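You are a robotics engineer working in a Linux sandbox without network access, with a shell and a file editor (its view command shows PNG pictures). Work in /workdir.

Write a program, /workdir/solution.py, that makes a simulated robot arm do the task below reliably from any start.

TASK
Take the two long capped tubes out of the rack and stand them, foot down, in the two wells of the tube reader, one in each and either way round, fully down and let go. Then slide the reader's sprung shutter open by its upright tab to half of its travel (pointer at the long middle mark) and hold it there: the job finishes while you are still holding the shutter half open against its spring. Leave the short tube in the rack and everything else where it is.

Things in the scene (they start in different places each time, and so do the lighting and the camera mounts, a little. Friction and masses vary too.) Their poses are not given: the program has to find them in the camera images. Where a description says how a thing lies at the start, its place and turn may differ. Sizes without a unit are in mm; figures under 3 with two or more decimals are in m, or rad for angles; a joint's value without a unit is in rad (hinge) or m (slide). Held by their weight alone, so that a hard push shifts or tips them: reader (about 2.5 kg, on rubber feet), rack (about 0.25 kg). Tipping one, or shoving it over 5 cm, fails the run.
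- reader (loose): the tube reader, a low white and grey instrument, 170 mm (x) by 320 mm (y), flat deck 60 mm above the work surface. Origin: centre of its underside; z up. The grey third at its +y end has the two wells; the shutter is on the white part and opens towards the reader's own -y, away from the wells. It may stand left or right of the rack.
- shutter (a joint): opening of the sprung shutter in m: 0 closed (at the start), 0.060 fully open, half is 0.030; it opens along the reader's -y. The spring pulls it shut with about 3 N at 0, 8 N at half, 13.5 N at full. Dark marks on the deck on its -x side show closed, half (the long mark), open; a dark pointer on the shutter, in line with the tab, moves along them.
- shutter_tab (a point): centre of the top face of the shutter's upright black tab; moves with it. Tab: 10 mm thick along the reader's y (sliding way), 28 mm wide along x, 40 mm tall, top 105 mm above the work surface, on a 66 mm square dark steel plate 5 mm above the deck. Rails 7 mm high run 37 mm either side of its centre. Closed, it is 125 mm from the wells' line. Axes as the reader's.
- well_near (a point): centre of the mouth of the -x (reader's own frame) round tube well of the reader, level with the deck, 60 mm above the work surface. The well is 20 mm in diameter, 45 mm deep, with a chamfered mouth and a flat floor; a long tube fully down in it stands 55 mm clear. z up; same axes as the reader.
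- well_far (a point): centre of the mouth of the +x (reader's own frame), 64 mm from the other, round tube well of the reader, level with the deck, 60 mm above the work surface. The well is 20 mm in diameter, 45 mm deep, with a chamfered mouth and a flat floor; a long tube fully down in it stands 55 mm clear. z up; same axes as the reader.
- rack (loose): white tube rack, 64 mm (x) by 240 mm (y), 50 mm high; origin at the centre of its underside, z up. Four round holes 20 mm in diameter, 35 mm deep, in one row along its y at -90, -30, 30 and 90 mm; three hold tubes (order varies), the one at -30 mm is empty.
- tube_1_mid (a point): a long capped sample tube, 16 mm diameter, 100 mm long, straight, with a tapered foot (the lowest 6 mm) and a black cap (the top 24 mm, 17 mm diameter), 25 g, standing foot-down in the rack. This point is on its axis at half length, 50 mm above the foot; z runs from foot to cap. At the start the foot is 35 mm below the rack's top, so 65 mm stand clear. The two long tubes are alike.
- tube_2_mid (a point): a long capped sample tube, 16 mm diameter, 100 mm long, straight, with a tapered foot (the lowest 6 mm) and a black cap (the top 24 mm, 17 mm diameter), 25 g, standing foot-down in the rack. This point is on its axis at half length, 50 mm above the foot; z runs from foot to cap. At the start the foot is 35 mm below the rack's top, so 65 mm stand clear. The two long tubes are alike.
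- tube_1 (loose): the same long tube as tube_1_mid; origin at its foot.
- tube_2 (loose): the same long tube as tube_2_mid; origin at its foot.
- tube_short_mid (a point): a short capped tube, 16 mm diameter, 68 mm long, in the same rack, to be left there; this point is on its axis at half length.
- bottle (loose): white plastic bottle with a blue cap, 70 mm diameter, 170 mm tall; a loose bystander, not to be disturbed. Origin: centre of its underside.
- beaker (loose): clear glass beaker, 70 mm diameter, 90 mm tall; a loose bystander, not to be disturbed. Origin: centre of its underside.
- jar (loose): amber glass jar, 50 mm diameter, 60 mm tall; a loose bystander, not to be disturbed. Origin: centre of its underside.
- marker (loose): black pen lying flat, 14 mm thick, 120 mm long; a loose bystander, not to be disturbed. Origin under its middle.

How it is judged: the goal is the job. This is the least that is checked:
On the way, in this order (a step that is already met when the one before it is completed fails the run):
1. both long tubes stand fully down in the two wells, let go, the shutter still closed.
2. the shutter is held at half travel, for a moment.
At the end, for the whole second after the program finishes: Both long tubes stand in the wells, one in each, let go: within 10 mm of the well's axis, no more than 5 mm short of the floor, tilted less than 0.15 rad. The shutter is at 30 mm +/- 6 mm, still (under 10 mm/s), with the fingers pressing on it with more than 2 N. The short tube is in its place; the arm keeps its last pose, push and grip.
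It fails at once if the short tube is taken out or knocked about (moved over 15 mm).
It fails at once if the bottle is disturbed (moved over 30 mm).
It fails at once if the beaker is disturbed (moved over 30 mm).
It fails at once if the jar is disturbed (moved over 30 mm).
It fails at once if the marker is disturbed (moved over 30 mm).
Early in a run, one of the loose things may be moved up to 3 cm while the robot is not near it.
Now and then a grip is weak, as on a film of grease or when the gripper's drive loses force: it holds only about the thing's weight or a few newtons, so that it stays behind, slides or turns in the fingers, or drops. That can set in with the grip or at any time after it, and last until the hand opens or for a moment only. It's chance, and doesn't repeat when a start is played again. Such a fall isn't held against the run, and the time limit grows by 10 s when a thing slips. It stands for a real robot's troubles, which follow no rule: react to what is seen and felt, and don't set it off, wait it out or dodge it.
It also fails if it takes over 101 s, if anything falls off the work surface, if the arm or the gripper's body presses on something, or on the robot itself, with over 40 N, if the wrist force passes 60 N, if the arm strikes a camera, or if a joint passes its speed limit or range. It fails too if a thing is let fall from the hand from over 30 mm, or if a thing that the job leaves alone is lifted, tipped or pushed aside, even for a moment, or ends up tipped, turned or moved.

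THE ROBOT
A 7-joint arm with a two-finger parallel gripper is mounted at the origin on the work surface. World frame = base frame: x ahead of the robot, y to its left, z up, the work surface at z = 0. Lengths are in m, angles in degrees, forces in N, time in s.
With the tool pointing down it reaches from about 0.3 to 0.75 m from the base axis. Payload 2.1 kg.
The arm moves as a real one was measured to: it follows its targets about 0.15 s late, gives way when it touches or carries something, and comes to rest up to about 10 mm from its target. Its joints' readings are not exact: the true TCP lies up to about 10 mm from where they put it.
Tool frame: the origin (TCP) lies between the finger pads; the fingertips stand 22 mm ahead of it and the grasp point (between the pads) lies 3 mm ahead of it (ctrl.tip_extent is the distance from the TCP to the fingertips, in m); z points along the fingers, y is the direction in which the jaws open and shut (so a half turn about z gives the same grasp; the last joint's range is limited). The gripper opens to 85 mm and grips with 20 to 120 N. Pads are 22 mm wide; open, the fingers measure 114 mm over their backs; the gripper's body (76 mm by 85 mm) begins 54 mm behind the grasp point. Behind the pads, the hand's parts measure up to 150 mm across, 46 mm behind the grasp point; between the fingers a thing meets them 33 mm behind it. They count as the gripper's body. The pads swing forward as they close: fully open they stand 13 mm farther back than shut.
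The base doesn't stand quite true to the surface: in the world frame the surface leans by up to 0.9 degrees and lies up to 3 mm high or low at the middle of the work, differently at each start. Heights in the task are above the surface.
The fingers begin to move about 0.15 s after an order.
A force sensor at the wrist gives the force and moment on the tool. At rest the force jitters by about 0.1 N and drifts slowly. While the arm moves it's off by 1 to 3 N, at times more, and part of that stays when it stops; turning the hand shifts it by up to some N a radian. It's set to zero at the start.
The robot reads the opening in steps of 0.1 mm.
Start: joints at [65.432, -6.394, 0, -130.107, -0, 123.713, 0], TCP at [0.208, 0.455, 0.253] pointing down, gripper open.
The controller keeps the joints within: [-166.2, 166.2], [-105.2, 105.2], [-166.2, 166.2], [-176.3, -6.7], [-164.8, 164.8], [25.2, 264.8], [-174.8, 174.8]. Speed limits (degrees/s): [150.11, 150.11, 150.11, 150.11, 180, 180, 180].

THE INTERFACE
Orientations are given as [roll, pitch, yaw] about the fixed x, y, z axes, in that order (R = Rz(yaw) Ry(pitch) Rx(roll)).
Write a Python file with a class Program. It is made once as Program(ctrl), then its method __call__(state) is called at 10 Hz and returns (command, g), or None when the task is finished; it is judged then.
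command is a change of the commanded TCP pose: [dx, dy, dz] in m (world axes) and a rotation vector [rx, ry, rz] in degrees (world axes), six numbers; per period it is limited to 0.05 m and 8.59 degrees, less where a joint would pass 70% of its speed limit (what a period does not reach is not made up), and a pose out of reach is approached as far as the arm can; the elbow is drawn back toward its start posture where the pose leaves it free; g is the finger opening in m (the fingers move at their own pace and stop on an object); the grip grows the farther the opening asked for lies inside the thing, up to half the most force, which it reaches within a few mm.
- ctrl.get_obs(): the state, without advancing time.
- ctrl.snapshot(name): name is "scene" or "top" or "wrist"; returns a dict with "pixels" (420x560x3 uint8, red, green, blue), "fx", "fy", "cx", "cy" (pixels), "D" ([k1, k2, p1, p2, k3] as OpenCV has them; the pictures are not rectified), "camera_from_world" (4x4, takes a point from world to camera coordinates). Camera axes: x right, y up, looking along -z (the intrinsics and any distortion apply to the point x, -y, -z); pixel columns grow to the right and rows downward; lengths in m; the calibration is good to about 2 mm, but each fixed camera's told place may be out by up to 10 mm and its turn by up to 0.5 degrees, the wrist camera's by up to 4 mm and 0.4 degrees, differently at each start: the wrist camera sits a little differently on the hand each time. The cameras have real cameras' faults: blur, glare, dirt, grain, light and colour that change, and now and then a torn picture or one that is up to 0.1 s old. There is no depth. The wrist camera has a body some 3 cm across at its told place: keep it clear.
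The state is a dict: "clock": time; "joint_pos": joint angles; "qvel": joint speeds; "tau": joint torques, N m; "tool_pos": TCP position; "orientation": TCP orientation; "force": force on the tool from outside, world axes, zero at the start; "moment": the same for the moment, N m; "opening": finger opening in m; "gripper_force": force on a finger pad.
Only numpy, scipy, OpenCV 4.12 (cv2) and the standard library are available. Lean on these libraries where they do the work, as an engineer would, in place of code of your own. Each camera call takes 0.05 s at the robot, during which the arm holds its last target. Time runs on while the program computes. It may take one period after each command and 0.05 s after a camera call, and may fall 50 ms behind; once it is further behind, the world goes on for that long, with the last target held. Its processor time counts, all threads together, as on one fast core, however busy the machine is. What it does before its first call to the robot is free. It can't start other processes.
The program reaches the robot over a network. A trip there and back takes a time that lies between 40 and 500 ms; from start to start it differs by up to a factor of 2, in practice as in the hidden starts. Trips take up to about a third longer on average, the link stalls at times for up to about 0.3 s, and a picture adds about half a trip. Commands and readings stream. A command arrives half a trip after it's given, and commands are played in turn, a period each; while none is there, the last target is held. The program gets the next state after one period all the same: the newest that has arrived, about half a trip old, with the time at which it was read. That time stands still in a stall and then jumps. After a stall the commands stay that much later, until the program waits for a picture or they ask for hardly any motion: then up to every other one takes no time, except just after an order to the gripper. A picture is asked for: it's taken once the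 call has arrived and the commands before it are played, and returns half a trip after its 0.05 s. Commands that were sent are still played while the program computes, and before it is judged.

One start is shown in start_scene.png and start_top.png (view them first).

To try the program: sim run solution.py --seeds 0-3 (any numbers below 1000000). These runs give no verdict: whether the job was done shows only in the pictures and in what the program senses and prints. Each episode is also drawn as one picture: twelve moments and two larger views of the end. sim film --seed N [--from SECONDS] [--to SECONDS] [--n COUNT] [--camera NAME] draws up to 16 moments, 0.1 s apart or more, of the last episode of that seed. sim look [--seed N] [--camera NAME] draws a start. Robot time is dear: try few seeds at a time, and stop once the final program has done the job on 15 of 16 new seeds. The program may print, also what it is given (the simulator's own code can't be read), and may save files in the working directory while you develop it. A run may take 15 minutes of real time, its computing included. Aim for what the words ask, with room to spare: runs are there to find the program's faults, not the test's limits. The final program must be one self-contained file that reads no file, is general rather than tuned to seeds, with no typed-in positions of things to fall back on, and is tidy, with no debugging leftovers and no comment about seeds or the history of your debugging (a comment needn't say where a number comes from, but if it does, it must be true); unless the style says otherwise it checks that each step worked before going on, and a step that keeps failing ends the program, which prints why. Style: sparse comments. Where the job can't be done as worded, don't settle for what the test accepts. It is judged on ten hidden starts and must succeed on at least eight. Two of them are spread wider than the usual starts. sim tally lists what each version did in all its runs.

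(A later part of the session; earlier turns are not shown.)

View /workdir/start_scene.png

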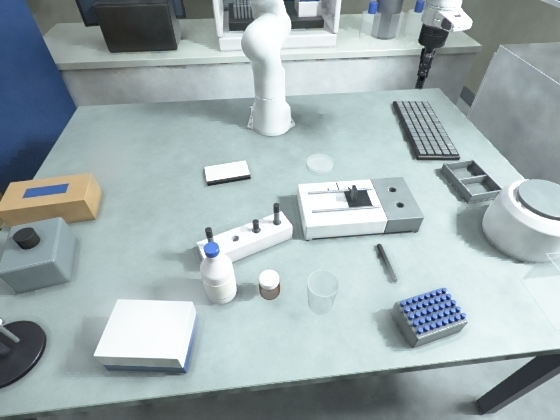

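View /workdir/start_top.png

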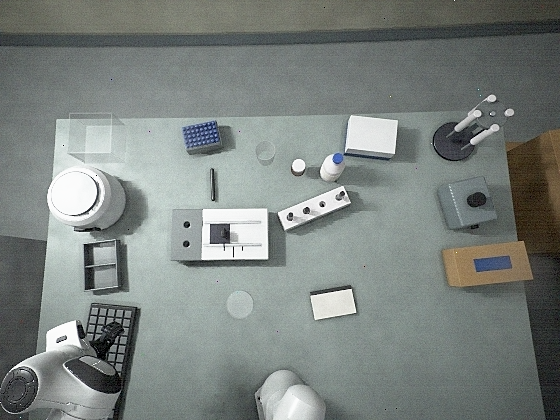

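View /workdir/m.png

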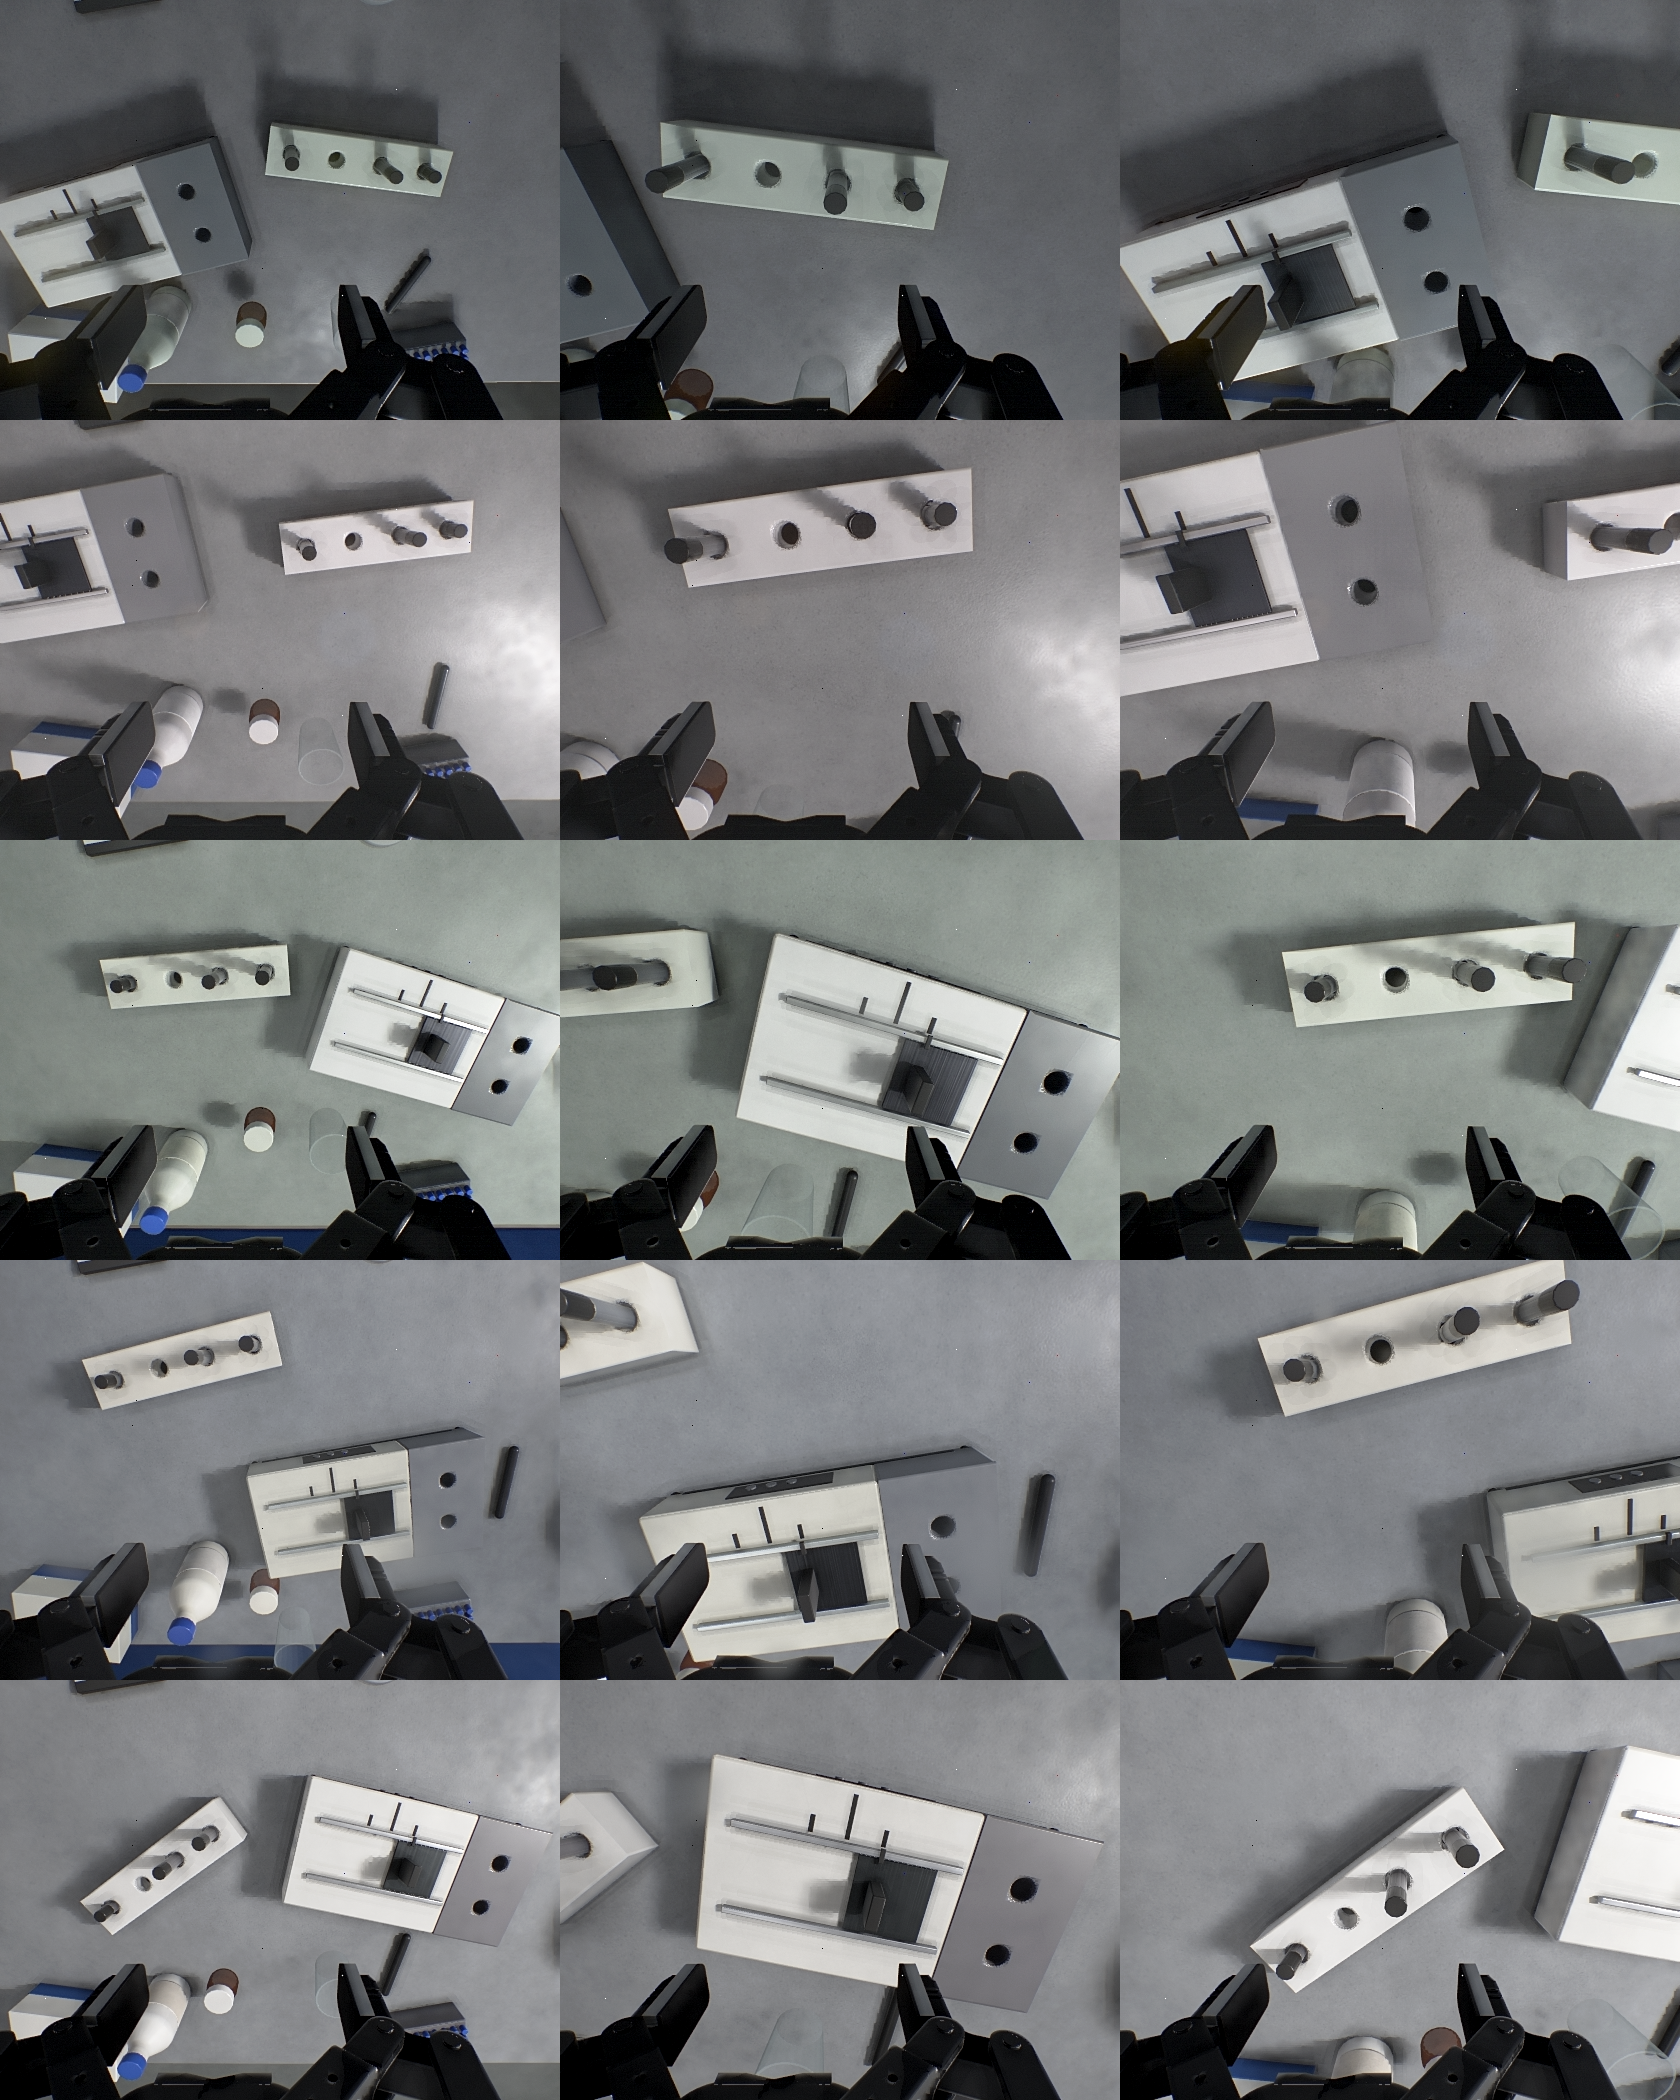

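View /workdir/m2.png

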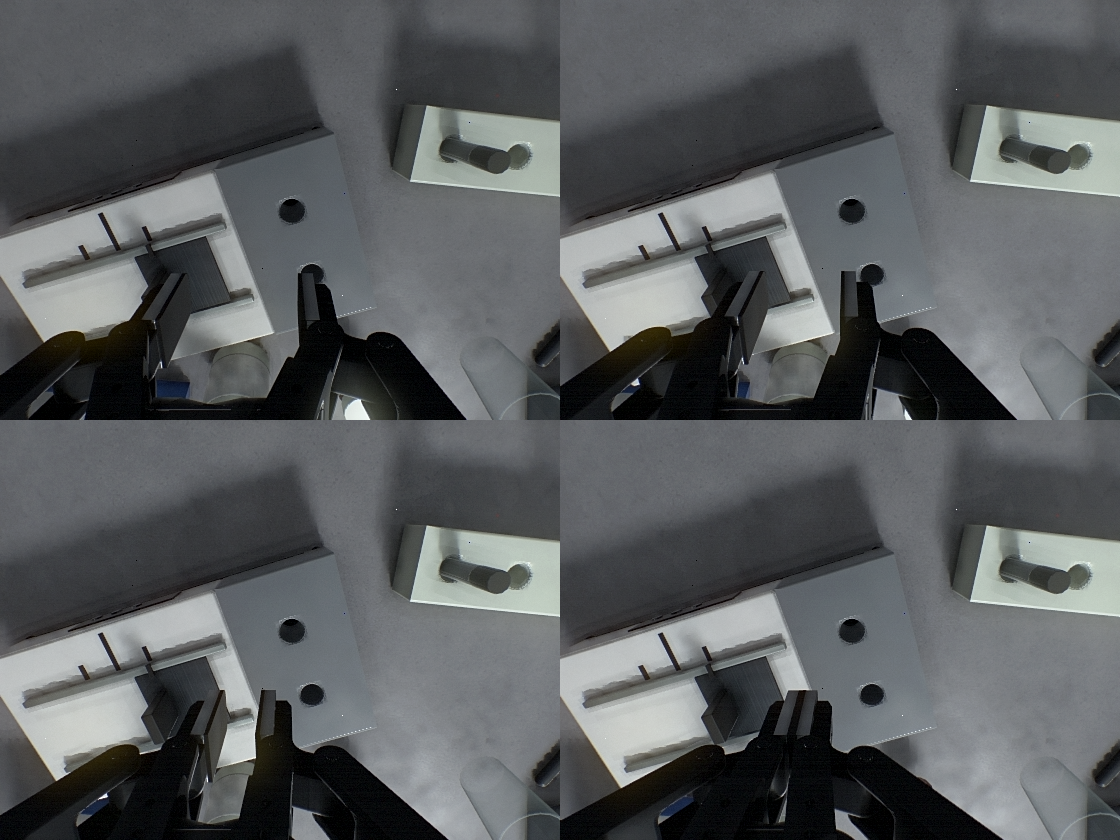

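```bash
cd /workdir; cat > v2.py <<'E'
import pickle,glob,cv2,numpy as np
from scipy.spatial.transform import Rotation as Rot
np.set_printoptions(precision=4,suppress=True,linewidth=170)
F=sorted(glob.glob('d/a_*'))
def proj(im,P):
    T=im['camera_from_world'];q=(P@T[:3,:3].T+T[:3,3])*[1,-1,-1]
    K=np.array([[im['fx'],0,im['cx']],[0,im['fy'],im['cy']],[0,0,1]])
    return cv2.projectPoints(q.reshape(-1,3),np.zeros(3),np.zeros(3),K,im['D'])[0].reshape(P.shape[:-1]+(2,))
for f in F:
    log,p=pickle.load(open(f,'rb'))
    for im in p[2:5]:
        o=im['obs'];T=np.eye(4);T[:3,:3]=Rot.from_euler('xyz',o['orientation'],degrees=True).as_matrix();T[:3,3]=o['tool_pos']
        X=np.linalg.inv(T)@np.linalg.inv(im['camera_from_world']); print(X[:3,3],Rot.from_matrix(X[:3,:3]).as_euler('xyz',degrees=True),im['fx'],im['cx'],im['cy'])
im=pickle.load(open(F[4],'rb'))[1][3]
cv2.imwrite('m.png',cv2.resize(im['pixels'][40:370,120:560,::-1],None,fx=3.5,fy=3.5,interpolation=cv2.INTER_CUBIC))
I=[pickle.load(open(F[k],'rb'))[1][j]['pixels'][20:240,80:480,::-1] for k,j in [(0,3),(1,3),(2,4),(3,4)]]
cv2.imwrite('m2.png',cv2.resize(np.vstack([np.hstack(I[:2]),np.hstack(I[2:])]),None,fx=2.4,fy=2.4,interpolation=cv2.INTER_CUBIC))
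I=[pickle.load(open(F[k],'rb'))[1][1]['pixels'][...,::-1] for k in range(1,5)]
cv2.imwrite('m3.png',np.vstack([np.hstack(I[:2]),np.hstack(I[2:])]))
E
python3 v2.py
```

View /workdir/m.png

View /workdir/m2.png

View /workdir/m3.png

```text
[-0.0837 -0.0169 -0.1217] [161.0247   0.0101 -90.0526] 343.595 286.42125000000004 212.9825
[-0.0836 -0.0169 -0.1216] [161.0416  -0.0227 -89.9738] 343.595 286.42125000000004 212.9825
[-0.0838 -0.017  -0.1216] [161.0491  -0.0591 -89.9621] 343.595 286.42125000000004 212.9825
[-0.0837 -0.017  -0.1217] [161.0291   0.0003 -90.0309] 343.595 286.42125000000004 212.9825
[-0.0837 -0.017  -0.1216] [161.0412  -0.0219 -89.9743] 343.595 286.42125000000004 212.9825
[-0.0838 -0.0171 -0.1216] [161.0488  -0.0563 -89.964 ] 343.595 286.42125000000004 212.9825
[-0.0837 -0.0172 -0.1216] [161.0352  -0.008  -90.0054] 343.595 286.42125000000004 212.9825
[-0.0837 -0.017  -0.1216] [161.0412  -0.0222 -89.9747] 343.595 286.42125000000004 212.9825
[-0.0838 -0.017  -0.1216] [161.0488  -0.0565 -89.9622] 343.595 286.42125000000004 212.9825
[-0.0837 -0.017  -0.1217] [161.0297   0.0001 -90.0335] 343.595 286.42125000000004 212.9825
[-0.0837 -0.017  -0.1216] [161.0416  -0.0219 -89.975 ] 343.595 286.42125000000004 212.9825
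[-0.0837 -0.0171 -0.1216] [161.0477  -0.0508 -89.9646] 343.595 286.42125000000004 212.9825
[-0.0837 -0.017  -0.1217] [161.0274   0.0045 -90.0406] 343.595 286.42125000000004 212.9825
[-0.0837 -0.017  -0.1216] [161.0411  -0.0219 -89.9755] 343.595 286.42125000000004 212.9825
[-0.0838 -0.017  -0.1216] [161.0527  -0.0791 -89.9533] 343.595 286.42125000000004 212.9825
```

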